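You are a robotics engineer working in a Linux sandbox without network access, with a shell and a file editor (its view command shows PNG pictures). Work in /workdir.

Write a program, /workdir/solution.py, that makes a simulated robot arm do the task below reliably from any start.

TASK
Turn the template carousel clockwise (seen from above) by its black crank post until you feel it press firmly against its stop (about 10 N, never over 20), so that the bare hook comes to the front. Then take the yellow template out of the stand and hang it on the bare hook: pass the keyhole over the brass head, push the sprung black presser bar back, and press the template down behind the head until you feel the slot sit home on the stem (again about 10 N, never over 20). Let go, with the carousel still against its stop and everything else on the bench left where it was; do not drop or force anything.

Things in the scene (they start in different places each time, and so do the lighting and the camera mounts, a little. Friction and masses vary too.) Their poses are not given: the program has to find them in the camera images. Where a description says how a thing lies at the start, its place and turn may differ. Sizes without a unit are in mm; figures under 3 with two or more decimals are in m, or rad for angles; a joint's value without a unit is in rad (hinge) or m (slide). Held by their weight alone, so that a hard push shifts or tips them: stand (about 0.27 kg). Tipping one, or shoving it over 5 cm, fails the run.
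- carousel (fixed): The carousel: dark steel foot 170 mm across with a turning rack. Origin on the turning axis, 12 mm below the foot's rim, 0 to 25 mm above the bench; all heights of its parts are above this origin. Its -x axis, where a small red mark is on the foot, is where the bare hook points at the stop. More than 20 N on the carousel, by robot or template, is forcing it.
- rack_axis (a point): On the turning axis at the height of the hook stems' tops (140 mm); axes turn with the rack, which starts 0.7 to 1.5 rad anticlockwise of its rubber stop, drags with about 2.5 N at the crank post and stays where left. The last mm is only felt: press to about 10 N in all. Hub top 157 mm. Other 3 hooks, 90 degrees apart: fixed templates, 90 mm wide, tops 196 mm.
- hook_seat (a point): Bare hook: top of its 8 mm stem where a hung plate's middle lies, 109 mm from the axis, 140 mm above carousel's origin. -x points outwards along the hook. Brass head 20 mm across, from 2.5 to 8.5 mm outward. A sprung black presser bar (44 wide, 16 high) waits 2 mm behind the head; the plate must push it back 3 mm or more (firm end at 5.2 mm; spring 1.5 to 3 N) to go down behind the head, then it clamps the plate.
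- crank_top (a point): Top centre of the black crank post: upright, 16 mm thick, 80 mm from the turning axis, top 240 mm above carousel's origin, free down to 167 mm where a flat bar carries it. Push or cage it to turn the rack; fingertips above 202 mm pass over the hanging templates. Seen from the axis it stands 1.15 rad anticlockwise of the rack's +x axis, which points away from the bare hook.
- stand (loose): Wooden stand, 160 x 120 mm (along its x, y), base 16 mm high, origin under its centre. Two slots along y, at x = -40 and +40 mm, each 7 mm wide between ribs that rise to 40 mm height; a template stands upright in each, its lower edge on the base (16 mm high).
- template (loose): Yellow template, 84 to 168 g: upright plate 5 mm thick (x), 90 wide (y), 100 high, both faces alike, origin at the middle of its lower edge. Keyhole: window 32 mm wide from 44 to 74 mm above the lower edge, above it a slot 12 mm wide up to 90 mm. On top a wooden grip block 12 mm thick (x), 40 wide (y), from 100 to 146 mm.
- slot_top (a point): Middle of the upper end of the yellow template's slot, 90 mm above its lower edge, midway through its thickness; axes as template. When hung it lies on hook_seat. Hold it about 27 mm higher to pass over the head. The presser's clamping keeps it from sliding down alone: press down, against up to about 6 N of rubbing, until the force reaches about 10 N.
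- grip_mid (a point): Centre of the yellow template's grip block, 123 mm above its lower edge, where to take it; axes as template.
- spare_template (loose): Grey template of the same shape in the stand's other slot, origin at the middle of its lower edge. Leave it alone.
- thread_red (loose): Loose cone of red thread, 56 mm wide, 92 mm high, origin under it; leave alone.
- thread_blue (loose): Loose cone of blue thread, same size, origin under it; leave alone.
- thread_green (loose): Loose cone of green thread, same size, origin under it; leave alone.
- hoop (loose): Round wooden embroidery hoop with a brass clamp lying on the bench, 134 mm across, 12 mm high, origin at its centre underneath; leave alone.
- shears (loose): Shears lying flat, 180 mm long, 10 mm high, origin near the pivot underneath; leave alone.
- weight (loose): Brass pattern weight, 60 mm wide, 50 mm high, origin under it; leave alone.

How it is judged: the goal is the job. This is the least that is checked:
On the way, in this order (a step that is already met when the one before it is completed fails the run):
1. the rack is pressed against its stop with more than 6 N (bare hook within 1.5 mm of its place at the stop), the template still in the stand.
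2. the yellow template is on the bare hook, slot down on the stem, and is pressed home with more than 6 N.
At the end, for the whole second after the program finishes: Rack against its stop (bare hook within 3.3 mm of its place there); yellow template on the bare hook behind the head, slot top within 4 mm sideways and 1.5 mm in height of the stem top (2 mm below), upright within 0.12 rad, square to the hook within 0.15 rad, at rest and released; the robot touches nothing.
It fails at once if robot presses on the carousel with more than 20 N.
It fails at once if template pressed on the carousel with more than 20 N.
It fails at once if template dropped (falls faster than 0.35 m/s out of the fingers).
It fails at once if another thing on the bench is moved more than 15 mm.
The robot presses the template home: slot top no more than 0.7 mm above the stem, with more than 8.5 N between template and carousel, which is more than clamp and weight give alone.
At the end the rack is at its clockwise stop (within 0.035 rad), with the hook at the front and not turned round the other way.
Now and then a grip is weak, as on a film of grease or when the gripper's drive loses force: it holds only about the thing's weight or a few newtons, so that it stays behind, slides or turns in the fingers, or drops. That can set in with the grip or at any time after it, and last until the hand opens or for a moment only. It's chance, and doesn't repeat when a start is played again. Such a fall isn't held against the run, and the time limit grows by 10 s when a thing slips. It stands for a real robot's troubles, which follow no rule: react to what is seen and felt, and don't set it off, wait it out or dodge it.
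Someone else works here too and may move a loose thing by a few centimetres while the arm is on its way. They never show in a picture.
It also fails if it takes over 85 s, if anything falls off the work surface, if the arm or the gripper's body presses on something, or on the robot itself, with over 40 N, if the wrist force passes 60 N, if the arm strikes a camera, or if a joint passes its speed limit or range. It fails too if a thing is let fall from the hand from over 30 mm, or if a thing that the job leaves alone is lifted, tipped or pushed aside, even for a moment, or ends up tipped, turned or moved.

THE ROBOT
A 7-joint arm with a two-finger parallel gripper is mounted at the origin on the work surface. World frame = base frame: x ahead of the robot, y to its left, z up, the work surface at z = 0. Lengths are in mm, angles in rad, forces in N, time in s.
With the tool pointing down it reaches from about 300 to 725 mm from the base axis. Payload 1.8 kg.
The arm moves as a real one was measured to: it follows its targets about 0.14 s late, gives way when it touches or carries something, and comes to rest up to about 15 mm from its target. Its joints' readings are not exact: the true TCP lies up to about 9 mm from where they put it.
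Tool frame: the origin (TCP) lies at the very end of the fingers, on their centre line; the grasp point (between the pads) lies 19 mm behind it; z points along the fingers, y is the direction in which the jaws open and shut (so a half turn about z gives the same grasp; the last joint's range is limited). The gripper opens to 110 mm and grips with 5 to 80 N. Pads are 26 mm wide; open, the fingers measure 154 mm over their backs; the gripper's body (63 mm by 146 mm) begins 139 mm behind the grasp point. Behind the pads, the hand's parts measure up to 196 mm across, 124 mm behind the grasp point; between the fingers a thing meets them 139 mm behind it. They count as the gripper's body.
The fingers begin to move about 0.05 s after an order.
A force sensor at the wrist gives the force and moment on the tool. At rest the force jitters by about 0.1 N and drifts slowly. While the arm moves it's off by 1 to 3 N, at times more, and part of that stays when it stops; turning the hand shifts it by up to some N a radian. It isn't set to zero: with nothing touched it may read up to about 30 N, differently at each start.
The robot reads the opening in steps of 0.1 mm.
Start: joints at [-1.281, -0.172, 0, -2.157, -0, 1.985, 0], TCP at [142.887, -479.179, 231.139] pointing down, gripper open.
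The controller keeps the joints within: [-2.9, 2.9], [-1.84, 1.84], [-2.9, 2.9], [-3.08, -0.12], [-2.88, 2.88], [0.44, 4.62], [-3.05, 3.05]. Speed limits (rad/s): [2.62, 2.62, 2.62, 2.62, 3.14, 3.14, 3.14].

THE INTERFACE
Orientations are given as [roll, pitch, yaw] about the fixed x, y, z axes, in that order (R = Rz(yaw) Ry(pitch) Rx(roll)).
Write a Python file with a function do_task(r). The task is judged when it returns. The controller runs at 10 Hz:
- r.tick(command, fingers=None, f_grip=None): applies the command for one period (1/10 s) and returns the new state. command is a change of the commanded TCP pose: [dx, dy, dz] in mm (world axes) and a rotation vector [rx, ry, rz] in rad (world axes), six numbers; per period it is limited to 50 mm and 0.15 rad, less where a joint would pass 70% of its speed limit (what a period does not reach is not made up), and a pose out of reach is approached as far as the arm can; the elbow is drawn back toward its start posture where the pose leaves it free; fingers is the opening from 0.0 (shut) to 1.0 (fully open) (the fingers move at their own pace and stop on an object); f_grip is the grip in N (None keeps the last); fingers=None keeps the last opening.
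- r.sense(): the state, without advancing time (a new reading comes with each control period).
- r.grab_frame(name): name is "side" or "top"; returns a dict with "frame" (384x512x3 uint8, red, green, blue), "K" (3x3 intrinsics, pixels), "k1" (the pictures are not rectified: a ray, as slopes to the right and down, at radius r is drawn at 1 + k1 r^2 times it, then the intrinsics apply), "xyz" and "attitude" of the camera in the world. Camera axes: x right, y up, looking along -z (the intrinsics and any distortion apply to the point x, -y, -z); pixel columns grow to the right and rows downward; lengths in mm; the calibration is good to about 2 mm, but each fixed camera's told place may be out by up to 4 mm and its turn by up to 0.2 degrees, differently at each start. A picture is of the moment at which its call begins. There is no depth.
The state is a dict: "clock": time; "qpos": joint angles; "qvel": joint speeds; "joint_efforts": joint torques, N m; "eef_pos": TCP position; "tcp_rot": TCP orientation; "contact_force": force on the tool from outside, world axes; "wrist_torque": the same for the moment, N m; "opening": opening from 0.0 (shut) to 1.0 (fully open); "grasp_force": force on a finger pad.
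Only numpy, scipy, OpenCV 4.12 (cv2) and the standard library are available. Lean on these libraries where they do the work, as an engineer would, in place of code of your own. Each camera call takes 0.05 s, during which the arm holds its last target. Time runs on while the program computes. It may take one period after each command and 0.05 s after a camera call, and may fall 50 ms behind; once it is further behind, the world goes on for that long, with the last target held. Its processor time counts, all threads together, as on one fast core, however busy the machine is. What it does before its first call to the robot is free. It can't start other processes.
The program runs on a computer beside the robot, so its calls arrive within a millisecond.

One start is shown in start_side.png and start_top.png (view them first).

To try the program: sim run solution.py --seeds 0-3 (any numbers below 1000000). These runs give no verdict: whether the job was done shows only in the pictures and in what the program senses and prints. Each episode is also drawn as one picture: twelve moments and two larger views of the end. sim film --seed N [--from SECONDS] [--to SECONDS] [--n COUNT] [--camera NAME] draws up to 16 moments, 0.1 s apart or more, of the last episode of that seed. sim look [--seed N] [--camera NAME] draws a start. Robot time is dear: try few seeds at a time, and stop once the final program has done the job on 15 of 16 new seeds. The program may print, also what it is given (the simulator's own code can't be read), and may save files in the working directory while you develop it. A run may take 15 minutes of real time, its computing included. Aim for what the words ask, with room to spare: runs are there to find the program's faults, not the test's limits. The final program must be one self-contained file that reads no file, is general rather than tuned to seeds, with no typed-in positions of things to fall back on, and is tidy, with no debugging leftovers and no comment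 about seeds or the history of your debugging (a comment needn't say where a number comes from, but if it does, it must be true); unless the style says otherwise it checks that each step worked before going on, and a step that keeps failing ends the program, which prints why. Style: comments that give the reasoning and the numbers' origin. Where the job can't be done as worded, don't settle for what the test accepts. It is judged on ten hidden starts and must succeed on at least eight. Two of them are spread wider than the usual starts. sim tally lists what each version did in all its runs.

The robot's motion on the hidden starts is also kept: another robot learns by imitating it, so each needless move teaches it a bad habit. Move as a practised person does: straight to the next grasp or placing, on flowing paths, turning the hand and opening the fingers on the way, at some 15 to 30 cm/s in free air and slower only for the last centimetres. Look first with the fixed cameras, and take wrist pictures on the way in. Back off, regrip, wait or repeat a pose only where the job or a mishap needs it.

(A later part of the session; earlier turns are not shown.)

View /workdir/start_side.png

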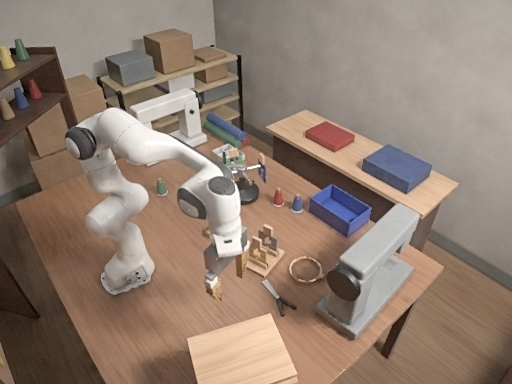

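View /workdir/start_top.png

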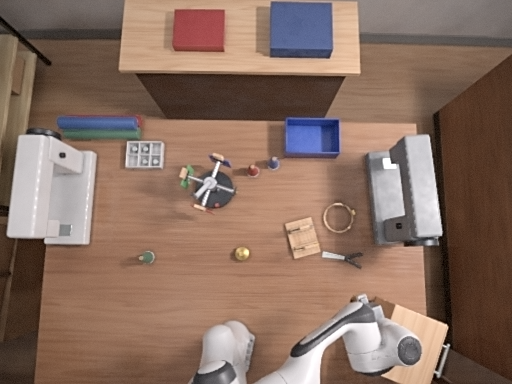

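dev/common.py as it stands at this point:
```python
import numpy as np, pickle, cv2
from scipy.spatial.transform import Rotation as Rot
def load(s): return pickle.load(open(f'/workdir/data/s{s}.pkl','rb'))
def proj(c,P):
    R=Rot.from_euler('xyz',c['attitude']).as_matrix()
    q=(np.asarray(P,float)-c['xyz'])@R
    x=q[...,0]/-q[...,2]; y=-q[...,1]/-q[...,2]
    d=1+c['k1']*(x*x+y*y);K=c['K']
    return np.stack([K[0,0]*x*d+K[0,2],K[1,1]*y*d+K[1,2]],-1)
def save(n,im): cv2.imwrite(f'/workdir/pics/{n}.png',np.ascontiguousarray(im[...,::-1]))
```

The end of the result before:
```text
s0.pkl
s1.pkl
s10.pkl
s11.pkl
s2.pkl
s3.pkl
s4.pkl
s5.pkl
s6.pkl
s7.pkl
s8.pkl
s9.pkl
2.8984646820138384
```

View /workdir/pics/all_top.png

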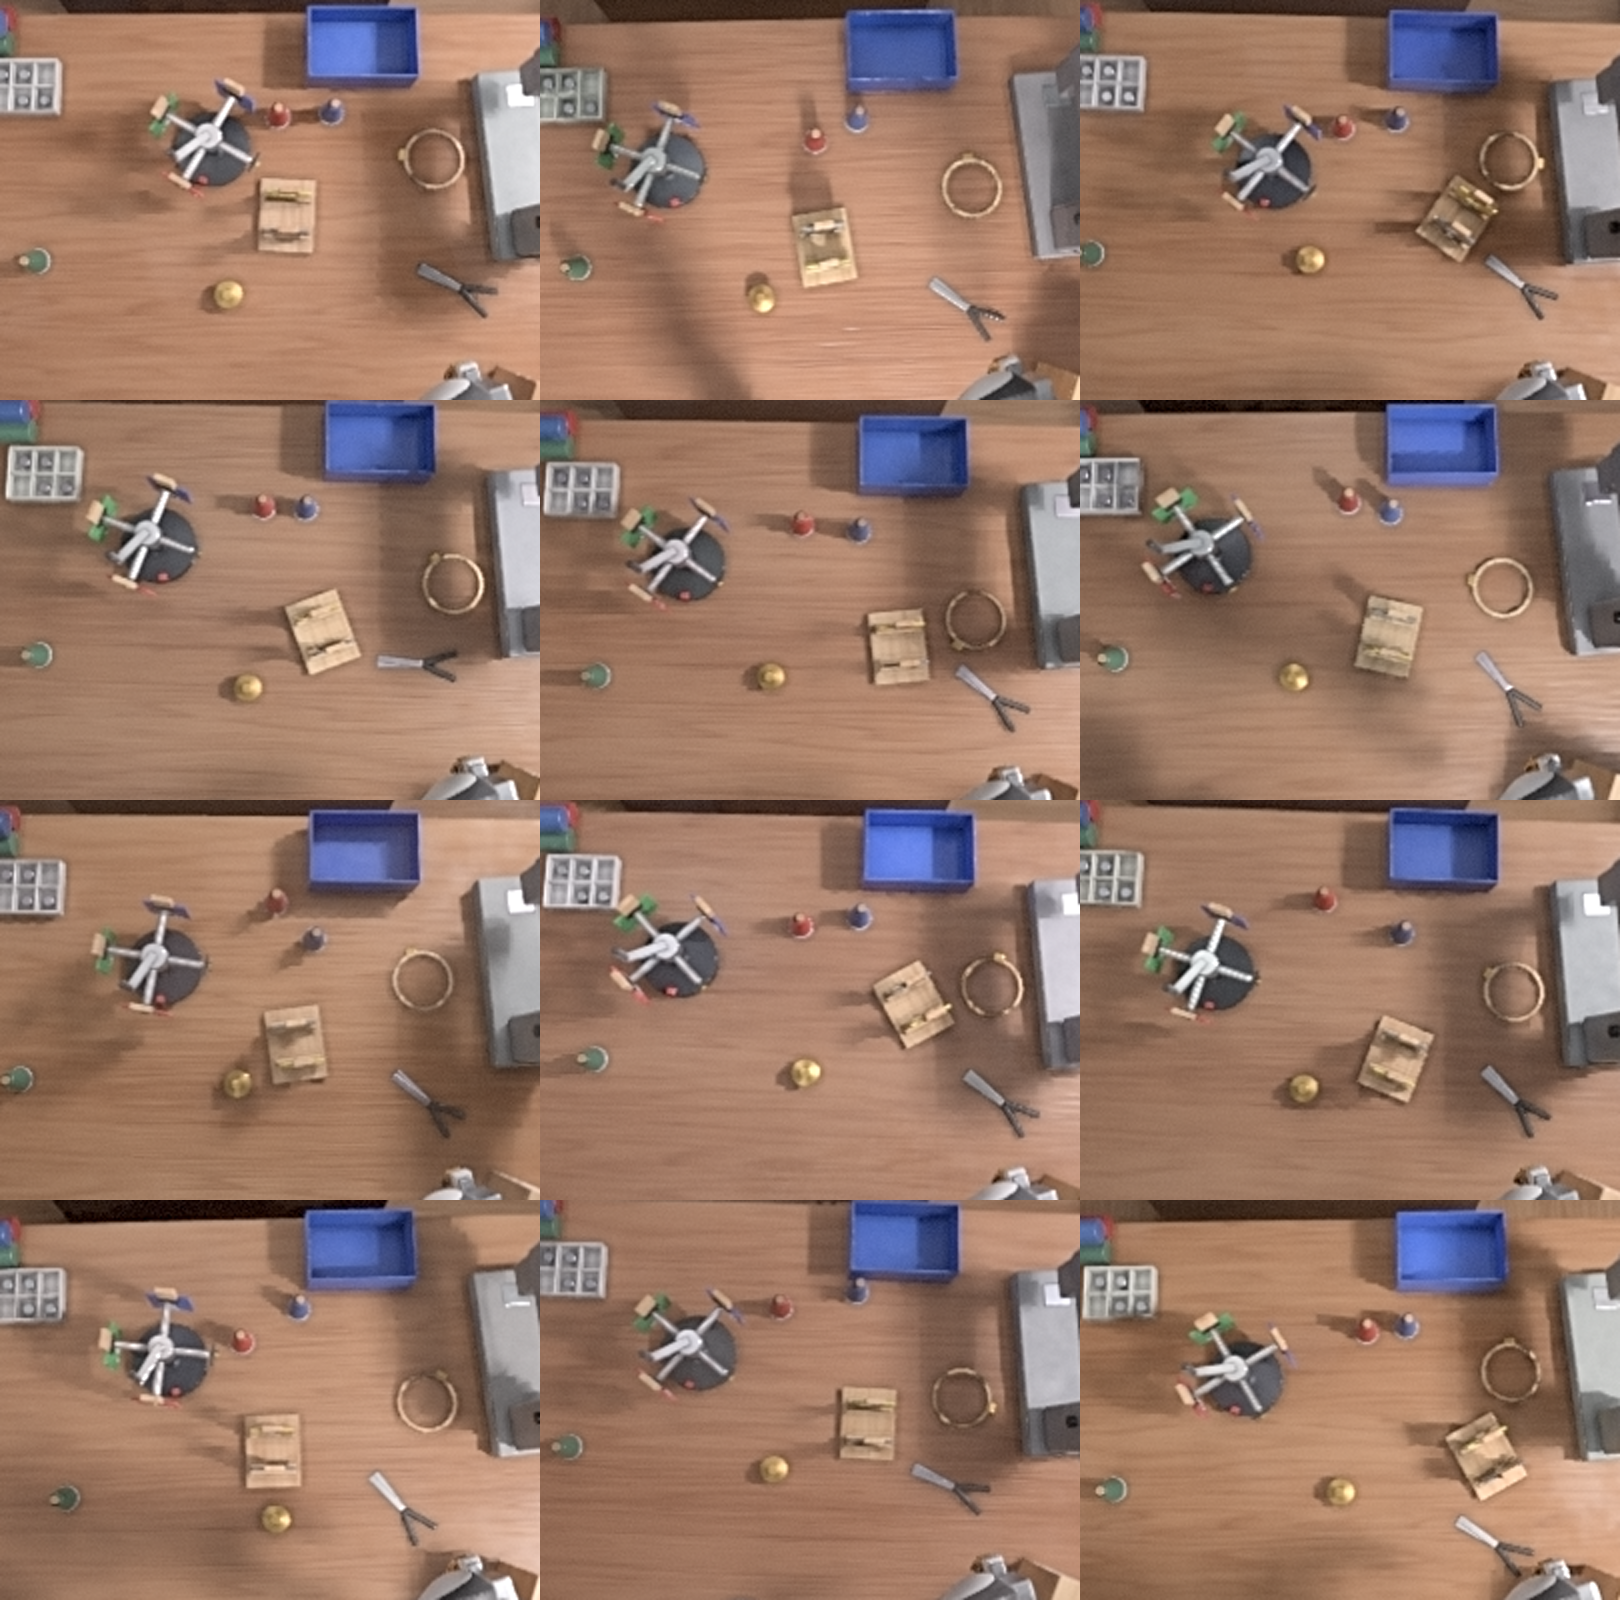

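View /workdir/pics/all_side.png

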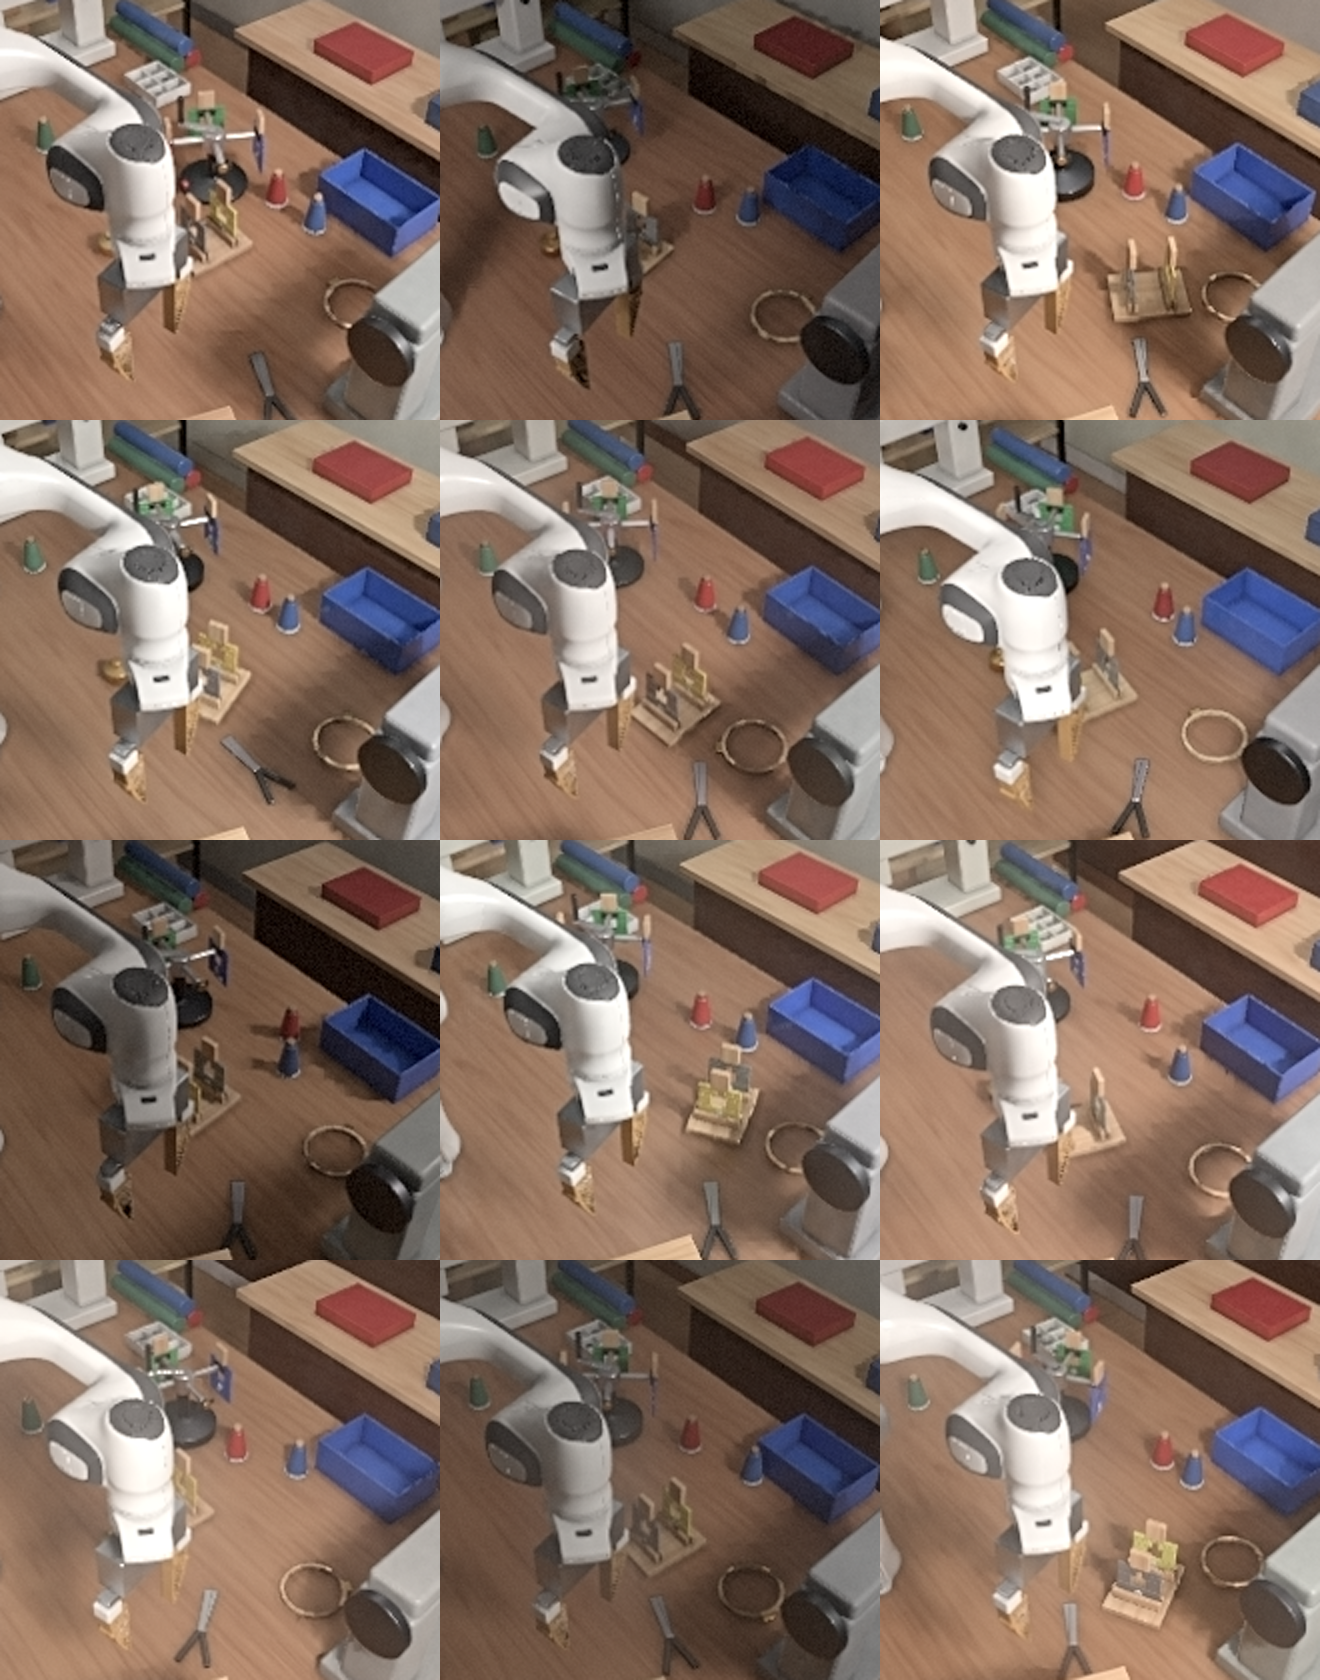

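```bash
cd /workdir/dev; python3 - <<'E'
from common import *
cs={0:(235,182),1:(193,193),2:(226,192),3:(208,181),4:(202,188),5:(194,184),7:(197,187),11:(212,196)}
ims=[]
for s,(x,y) in list(cs.items())[:6]:
    d=load(s); f=np.mean([c['frame'] for c in d['top']],0).astype(np.uint8)
    ims.append(cv2.resize(f[y-40:y+35,x-38:x+37],None,fx=7,fy=7,interpolation=cv2.INTER_CUBIC))
save('z1',np.vstack([np.hstack(ims[:3]),np.hstack(ims[3:])]))
cs={0:(273,217),1:(272,233),2:(319,218),3:(291,226),4:(309,233),5:(285,228)}
ims=[]
for s,(x,y) in list(cs.items())[:6]:
    d=load(s); f=np.mean([c['frame'] for c in d['top']],0).astype(np.uint8)
    ims.append(cv2.resize(f[y-26:y+26,x-26:x+26],None,fx=10,fy=10,interpolation=cv2.INTER_CUBIC))
save('z2',np.vstack([np.hstack(ims[:3]),np.hstack(ims[3:])]))
E
```

View /workdir/pics/z1.png

View /workdir/pics/z2.png

View /workdir/pics/look_1.png

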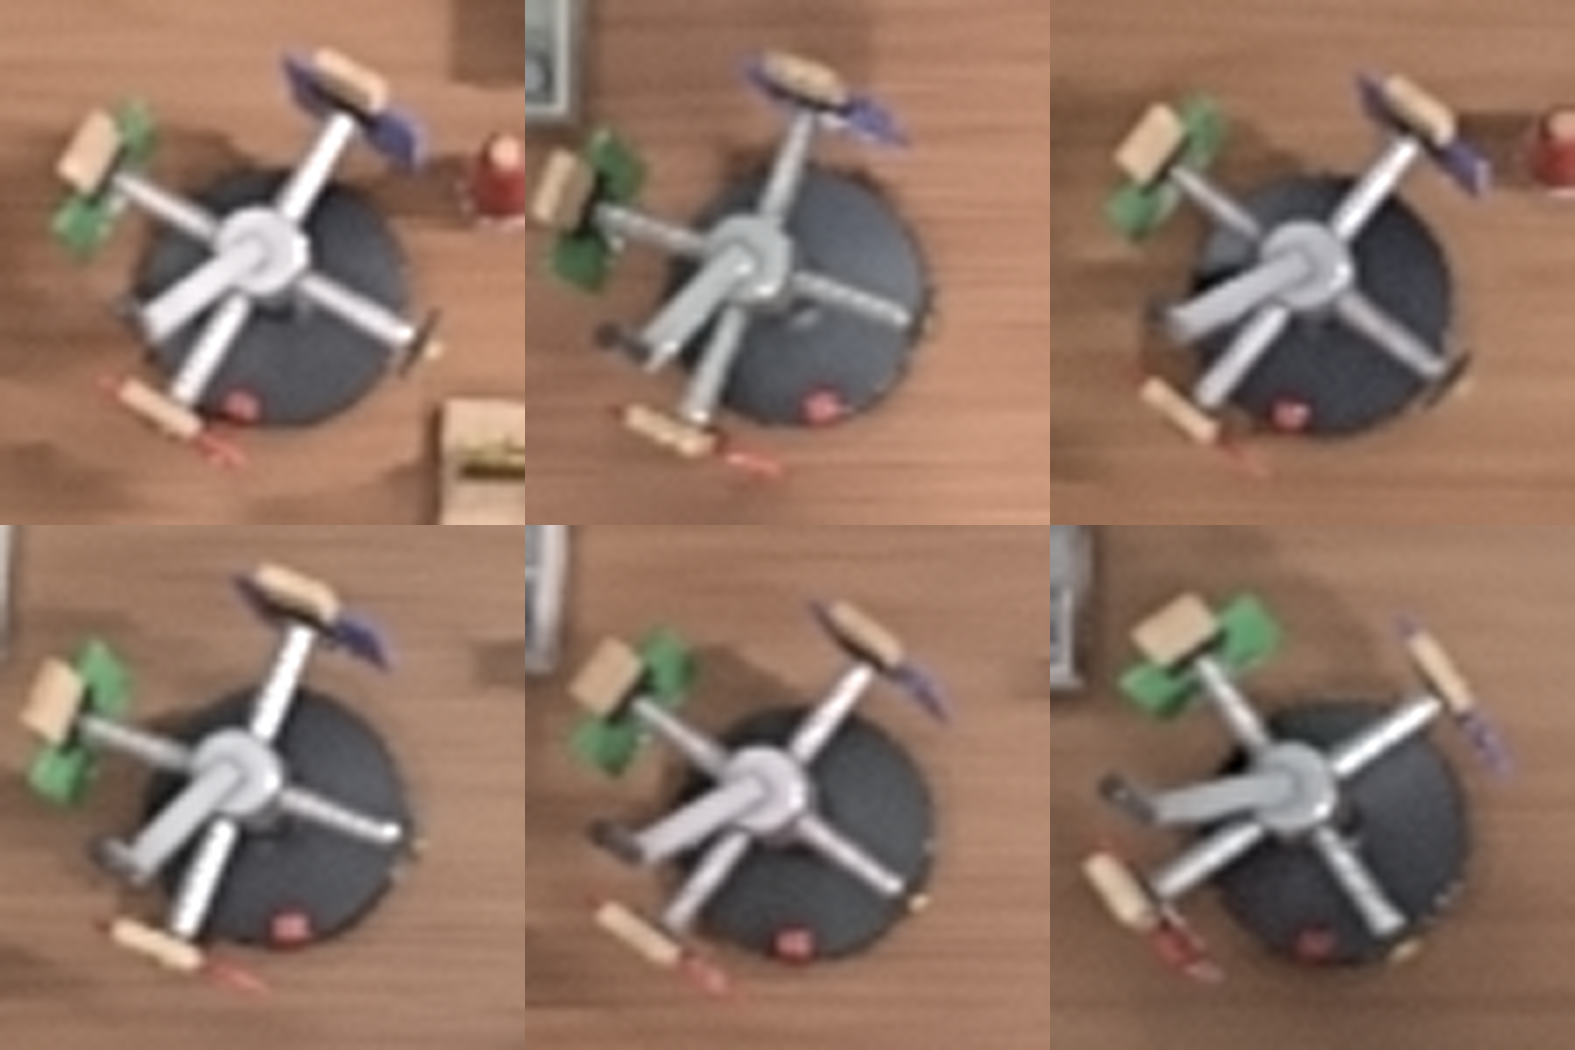

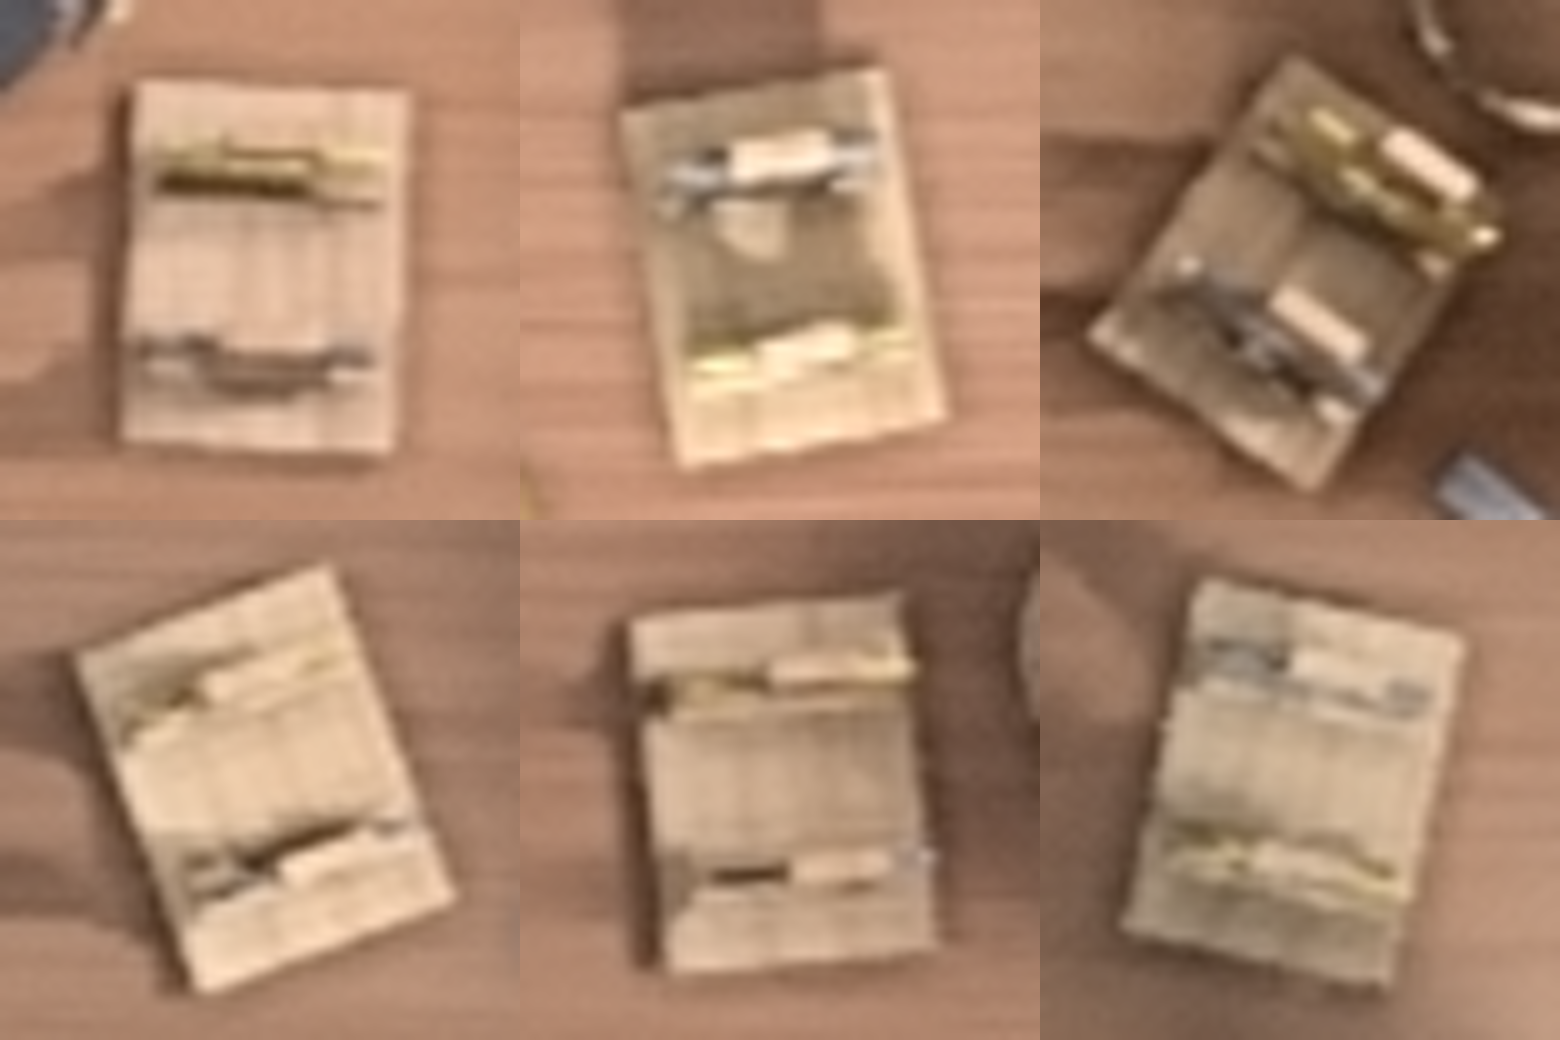

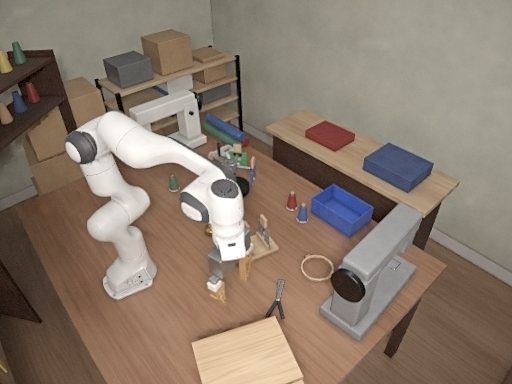

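```bash
cd /workdir; cat > dev/exp1.py <<'E'
import numpy as np, pickle
from scipy.spatial.transform import Rotation as Rot
def do_task(r):
    s=r.sense(); log=[]; fr=[]
    cp=s['eef_pos'].copy(); cy=s['tcp_rot'][2]
    def snap():
        fr.append({'s':r.sense(),'top':r.grab_frame('top'),'side':r.grab_frame('side')})
    def go(p,yaw,T,fing=None,hold=0):
        nonlocal cp,cy
        p0,y0=cp.copy(),cy; n=int(T*10)
        for i in range(1,n+1+hold):
            u=min(i/n,1); u=u**3*(10-15*u+6*u*u)
            q=p0+(np.array(p)-p0)*u; y=y0+(yaw-y0)*u
            s=r.tick([*(q-cp),0,0,y-cy],fing); cp,cy=q,y
            log.append(dict(s,cmd=cp.copy(),cy=cy))
    snap()
    go([500,170,330],-1.0,3.2,0.4,10); snap()
    go([520,170,330],-1.0,2,None,5)
    go([520,190,330],-1.0,2,None,5)
    go([520,190,310],-1.0,2,None,5)
    go([500,170,330],-1.0,2,0.1,5)
    go([560,170,330],-2.0,1.5,None,5); snap()
    go([450,-230,230],-1.57,2,0.4,8); snap()
    go([380,100,260],-1.57,2,0.1,8); snap()
    key='%d'%abs(fr[0]['top']['xyz'][0]*1000)
    pickle.dump((log,fr),open(f'/workdir/data/e{key}.pkl','wb')); print('KEY',key)
E
sim run dev/exp1.py --seeds 3-4 --film; ls pics data
```

```text
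seed 3: ran (23.6 s)
  peaks (forces smoothed over 0.04 s; joint_speed as a share of its limit): {'wrist_N': 1.43, 'joint_speed': 0.37}
  printed:
    KEY 399573
seed 4: ran (23.6 s)
  peaks (forces smoothed over 0.04 s; joint_speed as a share of its limit): {'wrist_N': 1.43, 'joint_speed': 0.37}
  printed:
    KEY 377280
seed 3 drawn, picture: /workdir/pics/film_16_3.png
seed 4 drawn, picture: /workdir/pics/film_16_4.png
2 run
data:
e377280.pkl
e399573.pkl
s0.pkl
s1.pkl
s10.pkl
s11.pkl
s2.pkl
s3.pkl
s4.pkl
s5.pkl
s6.pkl
s7.pkl
s8.pkl
s9.pkl

pics:
all_side.png
all_top.png
film_16_3.png
film_16_4.png
look_1.png
z1.png
z2.png
```

```bash
cd /workdir/dev; python3 - <<'E'
from common import *
np.set_printoptions(precision=2,suppress=True,linewidth=200)
log,fr=pickle.load(open('../data/e399573.pkl','rb'))
f0=fr[0]['s']['contact_force'];t0=fr[0]['s']['wrist_torque']
for l in log[::2]:
    e=(Rot.from_euler('xyz',l['tcp_rot'])*Rot.from_euler('xyz',[np.pi,0,l['cy']]).inv()).as_rotvec()
    print('%.1f'%l['clock'],l['cmd'].round(0),(l['eef_pos']-l['cmd']).round(1),(e*1000).round(0),l['contact_force']-f0,l['wrist_torque']-t0,'%.2f'%l['opening'])
rows=[]
for n,(x0,y0,x1,y1) in (('top',(170,140,330,280)),('side',(175,115,335,290))):
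    rows.append(np.hstack([cv2.resize(f[n]['frame'][y0:y1,x0:x1],None,fx=3,fy=3,interpolation=cv2.INTER_CUBIC) for f in fr[1:]]))
save('z1',np.vstack(rows))
E
```

View /workdir/pics/z1.png

View /workdir/pics/film_16_3.png

```text
0.2 [ 143. -479.  231.] [-0.1 -0.2 -0. ] [-0. -0. -0.] [ 0.02 -0.14  0.05] [0.01 0.01 0.  ] 0.92
0.4 [ 145. -474.  232.] [-2.4 -4.6 -0.7] [-0. -0. -2.] [-0.26 -0.15 -0.01] [-0.01  0.03  0.  ] 0.42
0.6 [ 153. -460.  234.] [ -6.9 -16.7  -4.3] [2. 2. 1.] [-0.73  0.04  0.3 ] [-0.07  0.05  0.01] 0.40
0.8 [ 169. -431.  239.] [-11.9 -31.3  -9.1] [7. 8. 5.] [-0.87 -0.43 -1.85] [-0.12  0.03  0.  ] 0.40
1.0 [ 193. -389.  245.] [-15.3 -42.6  -9.9] [11. 12.  3.] [-0.65 -0.23 -0.89] [-0.13  0.03  0.01] 0.40
1.2 [ 223. -333.  254.] [-16.6 -50.3  -8.7] [14. 11. -0.] [-0.43 -1.06 -0.89] [-0.12  0.02  0.  ] 0.40
1.4 [ 260. -266.  264.] [-17.6 -54.4  -7.9] [16. 11. -3.] [-0.07 -1.4  -0.64] [-0.1 -0.   0. ] 0.40
1.6 [ 301. -192.  275.] [-18.7 -55.4  -7.5] [13. 12. -5.] [-1.2  -1.62  2.83] [-0.06 -0.02  0.  ] 0.40
1.8 [ 342. -117.  286.] [-20.6 -54.4  -8.6] [ 3.  9. -7.] [ 0.66 -1.02  0.1 ] [ 0.   -0.06  0.  ] 0.40
2.0 [383. -43. 298.] [-24.9 -52.4 -13.2] [-11.   3.  -9.] [-0.16  0.81  0.61] [ 0.07 -0.09  0.  ] 0.40
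2.2 [419.  24. 308.] [-28.9 -50.3 -10.4] [-35. -14. -11.] [ 0.04  0.79 -0.29] [ 0.16  0.04 -0.  ] 0.40
2.4 [450.  80. 316.] [-28.2 -42.2  -7.5] [-37. -26. -10.] [-0.42 -0.37  3.21] [0.16 0.04 0.01] 0.40
2.6 [474. 122. 323.] [-24.6 -30.4  -6.6] [-19. -24.  -7.] [ 0.15  0.62 -1.71] [0.17 0.03 0.  ] 0.40
2.8 [489. 151. 327.] [-18.  -21.5  -5.6] [-11. -20.  -2.] [ 0.45 -0.18 -0.76] [0.14 0.01 0.  ] 0.40
3.0 [497. 165. 329.] [ -9.7 -11.7  -5. ] [ -2. -18.   3.] [-0.2   0.24 -0.53] [ 0.11 -0.02 -0.01] 0.40
3.2 [500. 170. 330.] [-4.2 -2.9 -4.9] [  5. -12.   8.] [ 0.01  0.2  -0.39] [ 0.09 -0.01  0.  ] 0.40
3.4 [500. 170. 330.] [-1.9 -0.2 -4.4] [ 9. -8. 10.] [-0.15 -0.16 -0.47] [ 0.04  0.01 -0.  ] 0.40
3.6 [500. 170. 330.] [-1.9 -0.5 -4. ] [10. -7. 10.] [-0.47 -0.14 -0.26] [0.02 0.01 0.  ] 0.40
3.8 [500. 170. 330.] [-2.2 -0.3 -3.5] [11. -7. 10.] [-0.11 -0.02 -0.26] [0.02 0.02 0.  ] 0.40
4.0 [500. 170. 330.] [-2.4 -0.1 -3.6] [11. -7. 10.] [-0.16 -0.03 -0.11] [ 0.02  0.02 -0.  ] 0.40
4.2 [500. 170. 330.] [-2.5  0.  -3.8] [12. -6. 11.] [ 0.13 -0.15 -0.17] [ 0.03  0.01 -0.  ] 0.40
4.5 [500. 170. 330.] [-2.8  0.3 -4.1] [13. -4. 11.] [-0.42 -0.07 -0.18] [0.02 0.02 0.  ] 0.40
4.7 [501. 170. 330.] [-3.3  0.2 -4.1] [13. -4. 11.] [-0.32  0.13  0.25] [ 0.03  0.02 -0.  ] 0.40
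4.9 [502. 170. 330.] [-4.2  0.1 -4. ] [13. -4. 11.] [-0.61  0.06 -0.16] [0.02 0.01 0.  ] 0.40
5.1 [505. 170. 330.] [-5.1  0.2 -4. ] [14. -4. 11.] [-0.16 -0.43 -0.15] [0.02 0.01 0.  ] 0.40
5.3 [508. 170. 330.] [-5.7  0.2 -4.1] [14. -4. 11.] [-0.1  -0.05 -0.58] [0.01 0.01 0.01] 0.40
5.5 [512. 170. 330.] [-5.7  0.3 -4.2] [15. -5. 11.] [-0.34 -0.23 -0.49] [0.02 0.01 0.  ] 0.40
5.7 [515. 170. 330.] [-5.3  0.5 -4.4] [15. -5. 12.] [-0.45  0.41  0.14] [0.01 0.01 0.  ] 0.40
5.9 [518. 170. 330.] [-4.6  0.6 -4.5] [16. -4. 12.] [-0.76  0.25 -0.22] [ 0.01 -0.    0.  ] 0.40
6.1 [519. 170. 330.] [-3.7  0.8 -4.6] [17. -3. 12.] [-0.08 -0.19 -0.18] [ 0.01  0.01 -0.  ] 0.40
6.3 [520. 170. 330.] [-2.8  1.  -4.6] [17. -3. 12.] [-0.24 -0.13  0.02] [0.01 0.   0.  ] 0.40
6.5 [520. 170. 330.] [-2.5  1.2 -4.5] [17. -3. 12.] [-0.18  0.17 -0.14] [0.01 0.01 0.  ] 0.40
6.7 [520. 170. 330.] [-2.5  1.3 -4.5] [17. -3. 12.] [-0.27  0.07  0.14] [0.01 0.   0.01] 0.40
6.9 [520. 170. 330.] [-2.5  1.3 -4.4] [18. -3. 12.] [-0.17 -0.12 -0.16] [ 0.01  0.01 -0.  ] 0.40
7.1 [520. 170. 330.] [-2.5  1.2 -4.4] [18. -2. 12.] [-0.25  0.14  0.02] [0.   0.01 0.01] 0.40
7.3 [520. 171. 330.] [-2.6  0.6 -4.5] [18. -2. 12.] [-0.13 -0.07 -0.25] [-0.  0.  0.] 0.40
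7.5 [520. 173. 330.] [-2.6 -0.2 -4.5] [18. -2. 12.] [ 0.18 -0.21 -0.22] [ 0.  0. -0.] 0.40
7.7 [520. 176. 330.] [-2.7 -0.7 -4.5] [18. -2. 12.] [-0.17 -0.41 -0.2 ] [0.01 0.   0.  ] 0.40
7.9 [520. 180. 330.] [-2.8 -1.  -4.5] [18. -2. 12.] [-0.58 -0.36  0.47] [ 0. -0. -0.] 0.40
8.1 [520. 184. 330.] [-2.8 -0.9 -4.5] [18. -2. 12.] [ 0.05 -0.21 -0.21] [ 0.01  0.   -0.  ] 0.40
8.3 [520. 187. 330.] [-2.8 -0.4 -4.6] [18. -2. 13.] [-0.45  0.05  0.35] [ 0.01 -0.    0.  ] 0.40
8.5 [520. 189. 330.] [-2.8  0.3 -4.6] [19. -1. 13.] [-0.14 -0.25 -0.13] [0.01 0.   0.  ] 0.40
8.7 [520. 190. 330.] [-2.7  1.  -4.6] [19. -1. 13.] [-0.16 -0.03 -0.33] [ 0.01  0.   -0.  ] 0.40
8.9 [520. 190. 330.] [-2.6  1.5 -4.6] [19. -1. 13.] [-0.12 -0.07 -0.41] [0.01 0.   0.01] 0.40
9.1 [520. 190. 330.] [-2.5  1.5 -4.6] [19. -1. 13.] [ 0.04  0.06 -0.24] [ 0.01  0.   -0.  ] 0.40
9.3 [520. 190. 330.] [-2.5  1.4 -4.6] [19. -1. 13.] [-0.21  0.08 -0.09] [ 0.01  0.   -0.  ] 0.40
9.5 [520. 190. 330.] [-2.5  1.4 -4.5] [19. -1. 13.] [-0.16 -0.19 -0.18] [0.01 0.01 0.  ] 0.40
9.7 [520. 190. 329.] [-2.5  1.5 -4.1] [19. -1. 13.] [-0.51 -0.13 -0.22] [ 0.01 -0.    0.01] 0.40
9.9 [520. 190. 328.] [-2.6  1.5 -3. ] [19. -0. 13.] [-0.14 -0.17  0.12] [0.01 0.   0.01] 0.40
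10.1 [520. 190. 325.] [-2.6  1.5 -1.5] [18.  2. 13.] [ 0.17  0.15 -0.21] [ 0.02 -0.01  0.  ] 0.40
10.3 [520. 190. 322.] [-2.6  1.5  0.1] [17.  5. 13.] [-0.29 -0.55  0.19] [ 0.01 -0.01  0.  ] 0.40
10.5 [520. 190. 318.] [-2.7  1.5  1.4] [16.  9. 13.] [-0.65 -0.03  0.43] [ 0.01 -0.02  0.01] 0.40
10.7 [520. 190. 315.] [-2.3  1.7  2.5] [15. 12. 13.] [ 0.1  -0.17 -0.19] [ 0.02 -0.03  0.  ] 0.40
10.9 [520. 190. 312.] [-1.6  2.   2.2] [15. 13. 12.] [-0.3  -0.36 -0.3 ] [ 0.02 -0.04 -0.  ] 0.40
11.1 [520. 190. 311.] [-1.6  2.   1.3] [15. 13. 12.] [ 0.08 -0.05 -0.14] [ 0.02 -0.04  0.  ] 0.40
11.3 [520. 190. 310.] [-1.7  2.   0.5] [15. 13. 12.] [-0.19 -0.2  -0.47] [ 0.03 -0.03 -0.  ] 0.40
11.5 [520. 190. 310.] [-1.7  2.   0.3] [15. 13. 12.] [-0.21  0.06 -0.3 ] [ 0.02 -0.02 -0.01] 0.40
11.7 [520. 190. 310.] [-1.7  2.   0.3] [15. 13. 12.] [-0.12 -0.22 -0.14] [ 0.02 -0.03 -0.  ] 0.40
11.9 [520. 190. 310.] [-1.7  2.   0.3] [15. 13. 12.] [-0.26 -0.2  -0.28] [ 0.03 -0.03  0.  ] 0.40
12.1 [520. 190. 310.] [-1.5  2.1  0.1] [15. 13. 12.] [-0.32 -0.17  0.01] [ 0.02 -0.03  0.  ] 0.13
12.3 [519. 189. 311.] [-0.4  2.9 -0.9] [15. 13. 12.] [-0.33  0.   -0.09] [ 0.01 -0.02 -0.  ] 0.10
12.5 [517. 187. 313.] [ 1.9  4.3 -3. ] [15. 13. 11.] [-0.05 -0.07 -0.03] [ 0.02 -0.03  0.  ] 0.10
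12.7 [514. 184. 316.] [ 5.5  6.1 -6.1] [15. 13.  9.] [-0.25  0.27 -0.3 ] [ 0.02 -0.03 -0.  ] 0.10
12.9 [510. 180. 320.] [ 9.8  7.9 -8.4] [15. 11.  5.] [ 0.46  0.46 -0.61] [ 0.03 -0.05  0.  ] 0.10
13.1 [506. 176. 324.] [11.8  8.7 -7.5] [15.  9.  2.] [-0.11 -0.12 -0.34] [ 0.02 -0.03  0.  ] 0.10
13.3 [503. 173. 327.] [11.4  8.5 -5.9] [15.  8. -1.] [-0.69 -0.59 -0.32] [ 0.02 -0.02  0.01] 0.10
13.5 [501. 171. 329.] [10.3  7.8 -4.9] [15.  7. -4.] [ 0.32  0.52 -0.36] [ 0.01 -0.01 -0.  ] 0.10
13.7 [500. 170. 330.] [ 9.4  7.  -4.3] [15.  7. -6.] [-0.21 -0.01 -0.18] [ 0.01 -0.01  0.  ] 0.10
13.9 [500. 170. 330.] [ 8.8  6.5 -4. ] [15.  7. -7.] [-0.19 -0.03 -0.26] [ 0.01 -0.02  0.  ] 0.10
14.1 [500. 170. 330.] [ 8.6  6.4 -4.1] [15.  7. -7.] [-0.31  0.16 -0.14] [ 0.02 -0.01 -0.  ] 0.10
14.3 [500. 170. 330.] [ 8.6  6.3 -4.2] [15.  8. -7.] [-0.01  0.01 -0.21] [ 0.02 -0.02 -0.  ] 0.10
14.5 [500. 170. 330.] [ 8.4  6.3 -4.2] [15.  8. -4.] [-0.02  0.14 -0.35] [ 0.03 -0.02  0.01] 0.10
14.7 [503. 170. 330.] [ 5.4  5.6 -4.2] [15.  7. 45.] [-0.46  0.26 -0.13] [ 0.02 -0.02  0.01] 0.10
14.9 [513. 170. 330.] [-3.2  4.1 -4.2] [ 15.   7. 114.] [-0.64 -0.53 -0.44] [ 0.01 -0.02  0.  ] 0.10
15.1 [526. 170. 330.] [-15.    2.6  -3.9] [ 15.   5. 169.] [-0.53 -0.13  1.31] [-0.01  0.03  0.  ] 0.10
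15.3 [541. 170. 330.] [-18.6   2.9  -3.1] [ 16.  -0. 184.] [-0.9  -1.64 -0.05] [-0.01  0.01  0.  ] 0.10
15.5 [553. 170. 330.] [-14.3   4.1  -4.4] [ 16.  -5. 154.] [1.08 0.19 0.38] [-0.02 -0.05 -0.  ] 0.10
15.7 [559. 170. 330.] [-8.3  4.5 -5.9] [16. -3. 92.] [ 1.67 -0.71 -0.46] [-0.03 -0.06 -0.  ] 0.10
15.9 [560. 170. 330.] [-3.7  4.6 -6. ] [16. -2. 36.] [-0.23 -0.09 -0.56] [-0.03 -0.05 -0.  ] 0.10
16.1 [560. 170. 330.] [-2.7  4.6 -5.2] [15. -2. 19.] [-0.19 -0.11 -0.72] [-0.03 -0.02 -0.  ] 0.10
16.3 [560. 170. 330.] [-2.7  4.6 -4.7] [15. -2. 17.] [ 0.08 -0.36 -0.02] [-0.03 -0.03  0.  ] 0.10
16.6 [560. 170. 330.] [-2.6  5.  -4.6] [15. -2. 16.] [-0.32 -0.1  -0.37] [-0.03 -0.03 -0.  ] 0.18
16.8 [557. 159. 327.] [ 0.6 13.7 -2.1] [15. -1.  2.] [ 0.13  0.51 -0.82] [ 0.03 -0.01 -0.  ] 0.40
17.0 [549. 129. 320.] [10.7 31.7  3.1] [ 11.   3. -30.] [0.36 1.06 0.44] [ 0.15 -0.08 -0.01] 0.40
17.2 [534.  76. 306.] [21.6 45.9  5.2] [  4.  16. -49.] [ 1.34  1.65 -0.66] [ 0.16 -0.13 -0.01] 0.40
17.4 [515.   7. 289.] [28.5 51.1  8.8] [  1.  18. -64.] [ 1.17 -0.3  -1.99] [ 0.08 -0.14 -0.01] 0.40
17.6 [495. -67. 271.] [28.  48.7 11.1] [  1.  18. -72.] [-0.53  1.67 -0.13] [ 0.   -0.09  0.01] 0.40
17.8 [ 476. -136.  254.] [22.4 41.3  9.4] [  5.  17. -70.] [0.85 0.07 1.25] [-0.08 -0.05  0.  ] 0.40
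18.0 [ 461. -189.  240.] [15.3 30.5  5.2] [  9.  15. -59.] [ 1.45 -1.32  0.1 ] [-0.16 -0.06  0.02] 0.40
18.2 [ 453. -219.  233.] [ 7.6 18.9  2.4] [ 13.   9. -42.] [ 0.26 -2.18 -0.58] [-0.14 -0.    0.01] 0.40
18.4 [ 450. -230.  230.] [1.8 8.5 1.7] [ 13.   4. -25.] [-0.92 -0.64 -0.29] [-0.11  0.01  0.01] 0.40
18.6 [ 450. -230.  230.] [-0.2  3.9  1.4] [ 11.   3. -16.] [ 0.03 -0.11 -0.28] [-0.06 -0.01  0.01] 0.40
18.8 [ 450. -230.  230.] [0.3 4.9 1.7] [  8.   4. -12.] [-0.03  0.17 -0.19] [ 0.   -0.04  0.  ] 0.40
19.0 [ 450. -230.  230.] [0.2 4.5 1.7] [  4.   5. -11.] [ 0.19  0.03 -0.18] [ 0.01 -0.04 -0.  ] 0.40
19.2 [ 450. -230.  230.] [-0.4  3.4  1.6] [  1.   7. -10.] [ 0.28 -0.23 -0.46] [ 0.01 -0.04  0.01] 0.40
19.5 [ 450. -230.  230.] [-0.8  2.1  1.6] [ -2.   8. -10.] [-0.03 -0.43 -0.11] [ 0.   -0.04  0.01] 0.32
19.7 [ 448. -221.  231.] [ 0.9 -5.3  0.4] [-4. 10. -7.] [ 0.64 -0.29  0.07] [-0.03 -0.03  0.01] 0.10
19.9 [ 443. -196.  233.] [  7.1 -21.7  -4.5] [-5. 17.  9.] [-0.14 -0.8   0.11] [-0.1  -0.08  0.01] 0.10
20.1 [ 434. -152.  237.] [ 15.9 -37.6  -9.5] [-6. 21. 16.] [ 0.45 -2.02 -1.9 ] [-0.1  -0.11  0.01] 0.10
20.3 [422. -96. 242.] [ 21.  -46.7  -9.3] [-5. 18. 15.] [-0.51  0.68 -2.29] [-0.07 -0.09  0.01] 0.10
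20.5 [408. -34. 248.] [ 21.7 -45.8  -6.8] [-4. 16. 16.] [-1.09 -0.71  2.02] [-0.   -0.08  0.01] 0.10
20.7 [396.  22. 253.] [ 19.2 -38.3  -5.3] [-5. 13. 17.] [-2.4  -1.82 -0.97] [ 0.09 -0.04 -0.  ] 0.10
20.9 [387.  66. 257.] [ 15.1 -28.2  -4.5] [-8.  9. 18.] [-0.54  0.95  1.56] [ 0.13 -0.02  0.  ] 0.10
21.1 [382.  91. 259.] [ 11.4 -17.   -3.8] [-10.   6.  18.] [-0.72  0.83  0.61] [ 0.16 -0.01 -0.  ] 0.10
21.3 [380. 100. 260.] [ 8.9 -7.5 -3.8] [-12.   5.  18.] [-0.12  0.31 -0.53] [ 0.14 -0.02  0.  ] 0.10
21.5 [380. 100. 260.] [ 7.8 -2.9 -3.8] [-11.   5.  16.] [0.08 0.29 0.01] [ 0.07 -0.03  0.  ] 0.10
21.7 [380. 100. 260.] [ 7.6 -1.8 -3.3] [-6.  5. 14.] [ 0.21 -0.1   0.16] [ 0.03 -0.04  0.  ] 0.10
21.9 [380. 100. 260.] [ 7.3 -0.3 -2.7] [ 1.  5. 13.] [ 0.3   0.05 -0.43] [ 0.02 -0.04  0.01] 0.10
22.1 [380. 100. 260.] [ 6.7  1.5 -2.5] [ 7.  6. 11.] [ 0.03 -0.22 -0.3 ] [ 0.01 -0.03  0.  ] 0.10
```

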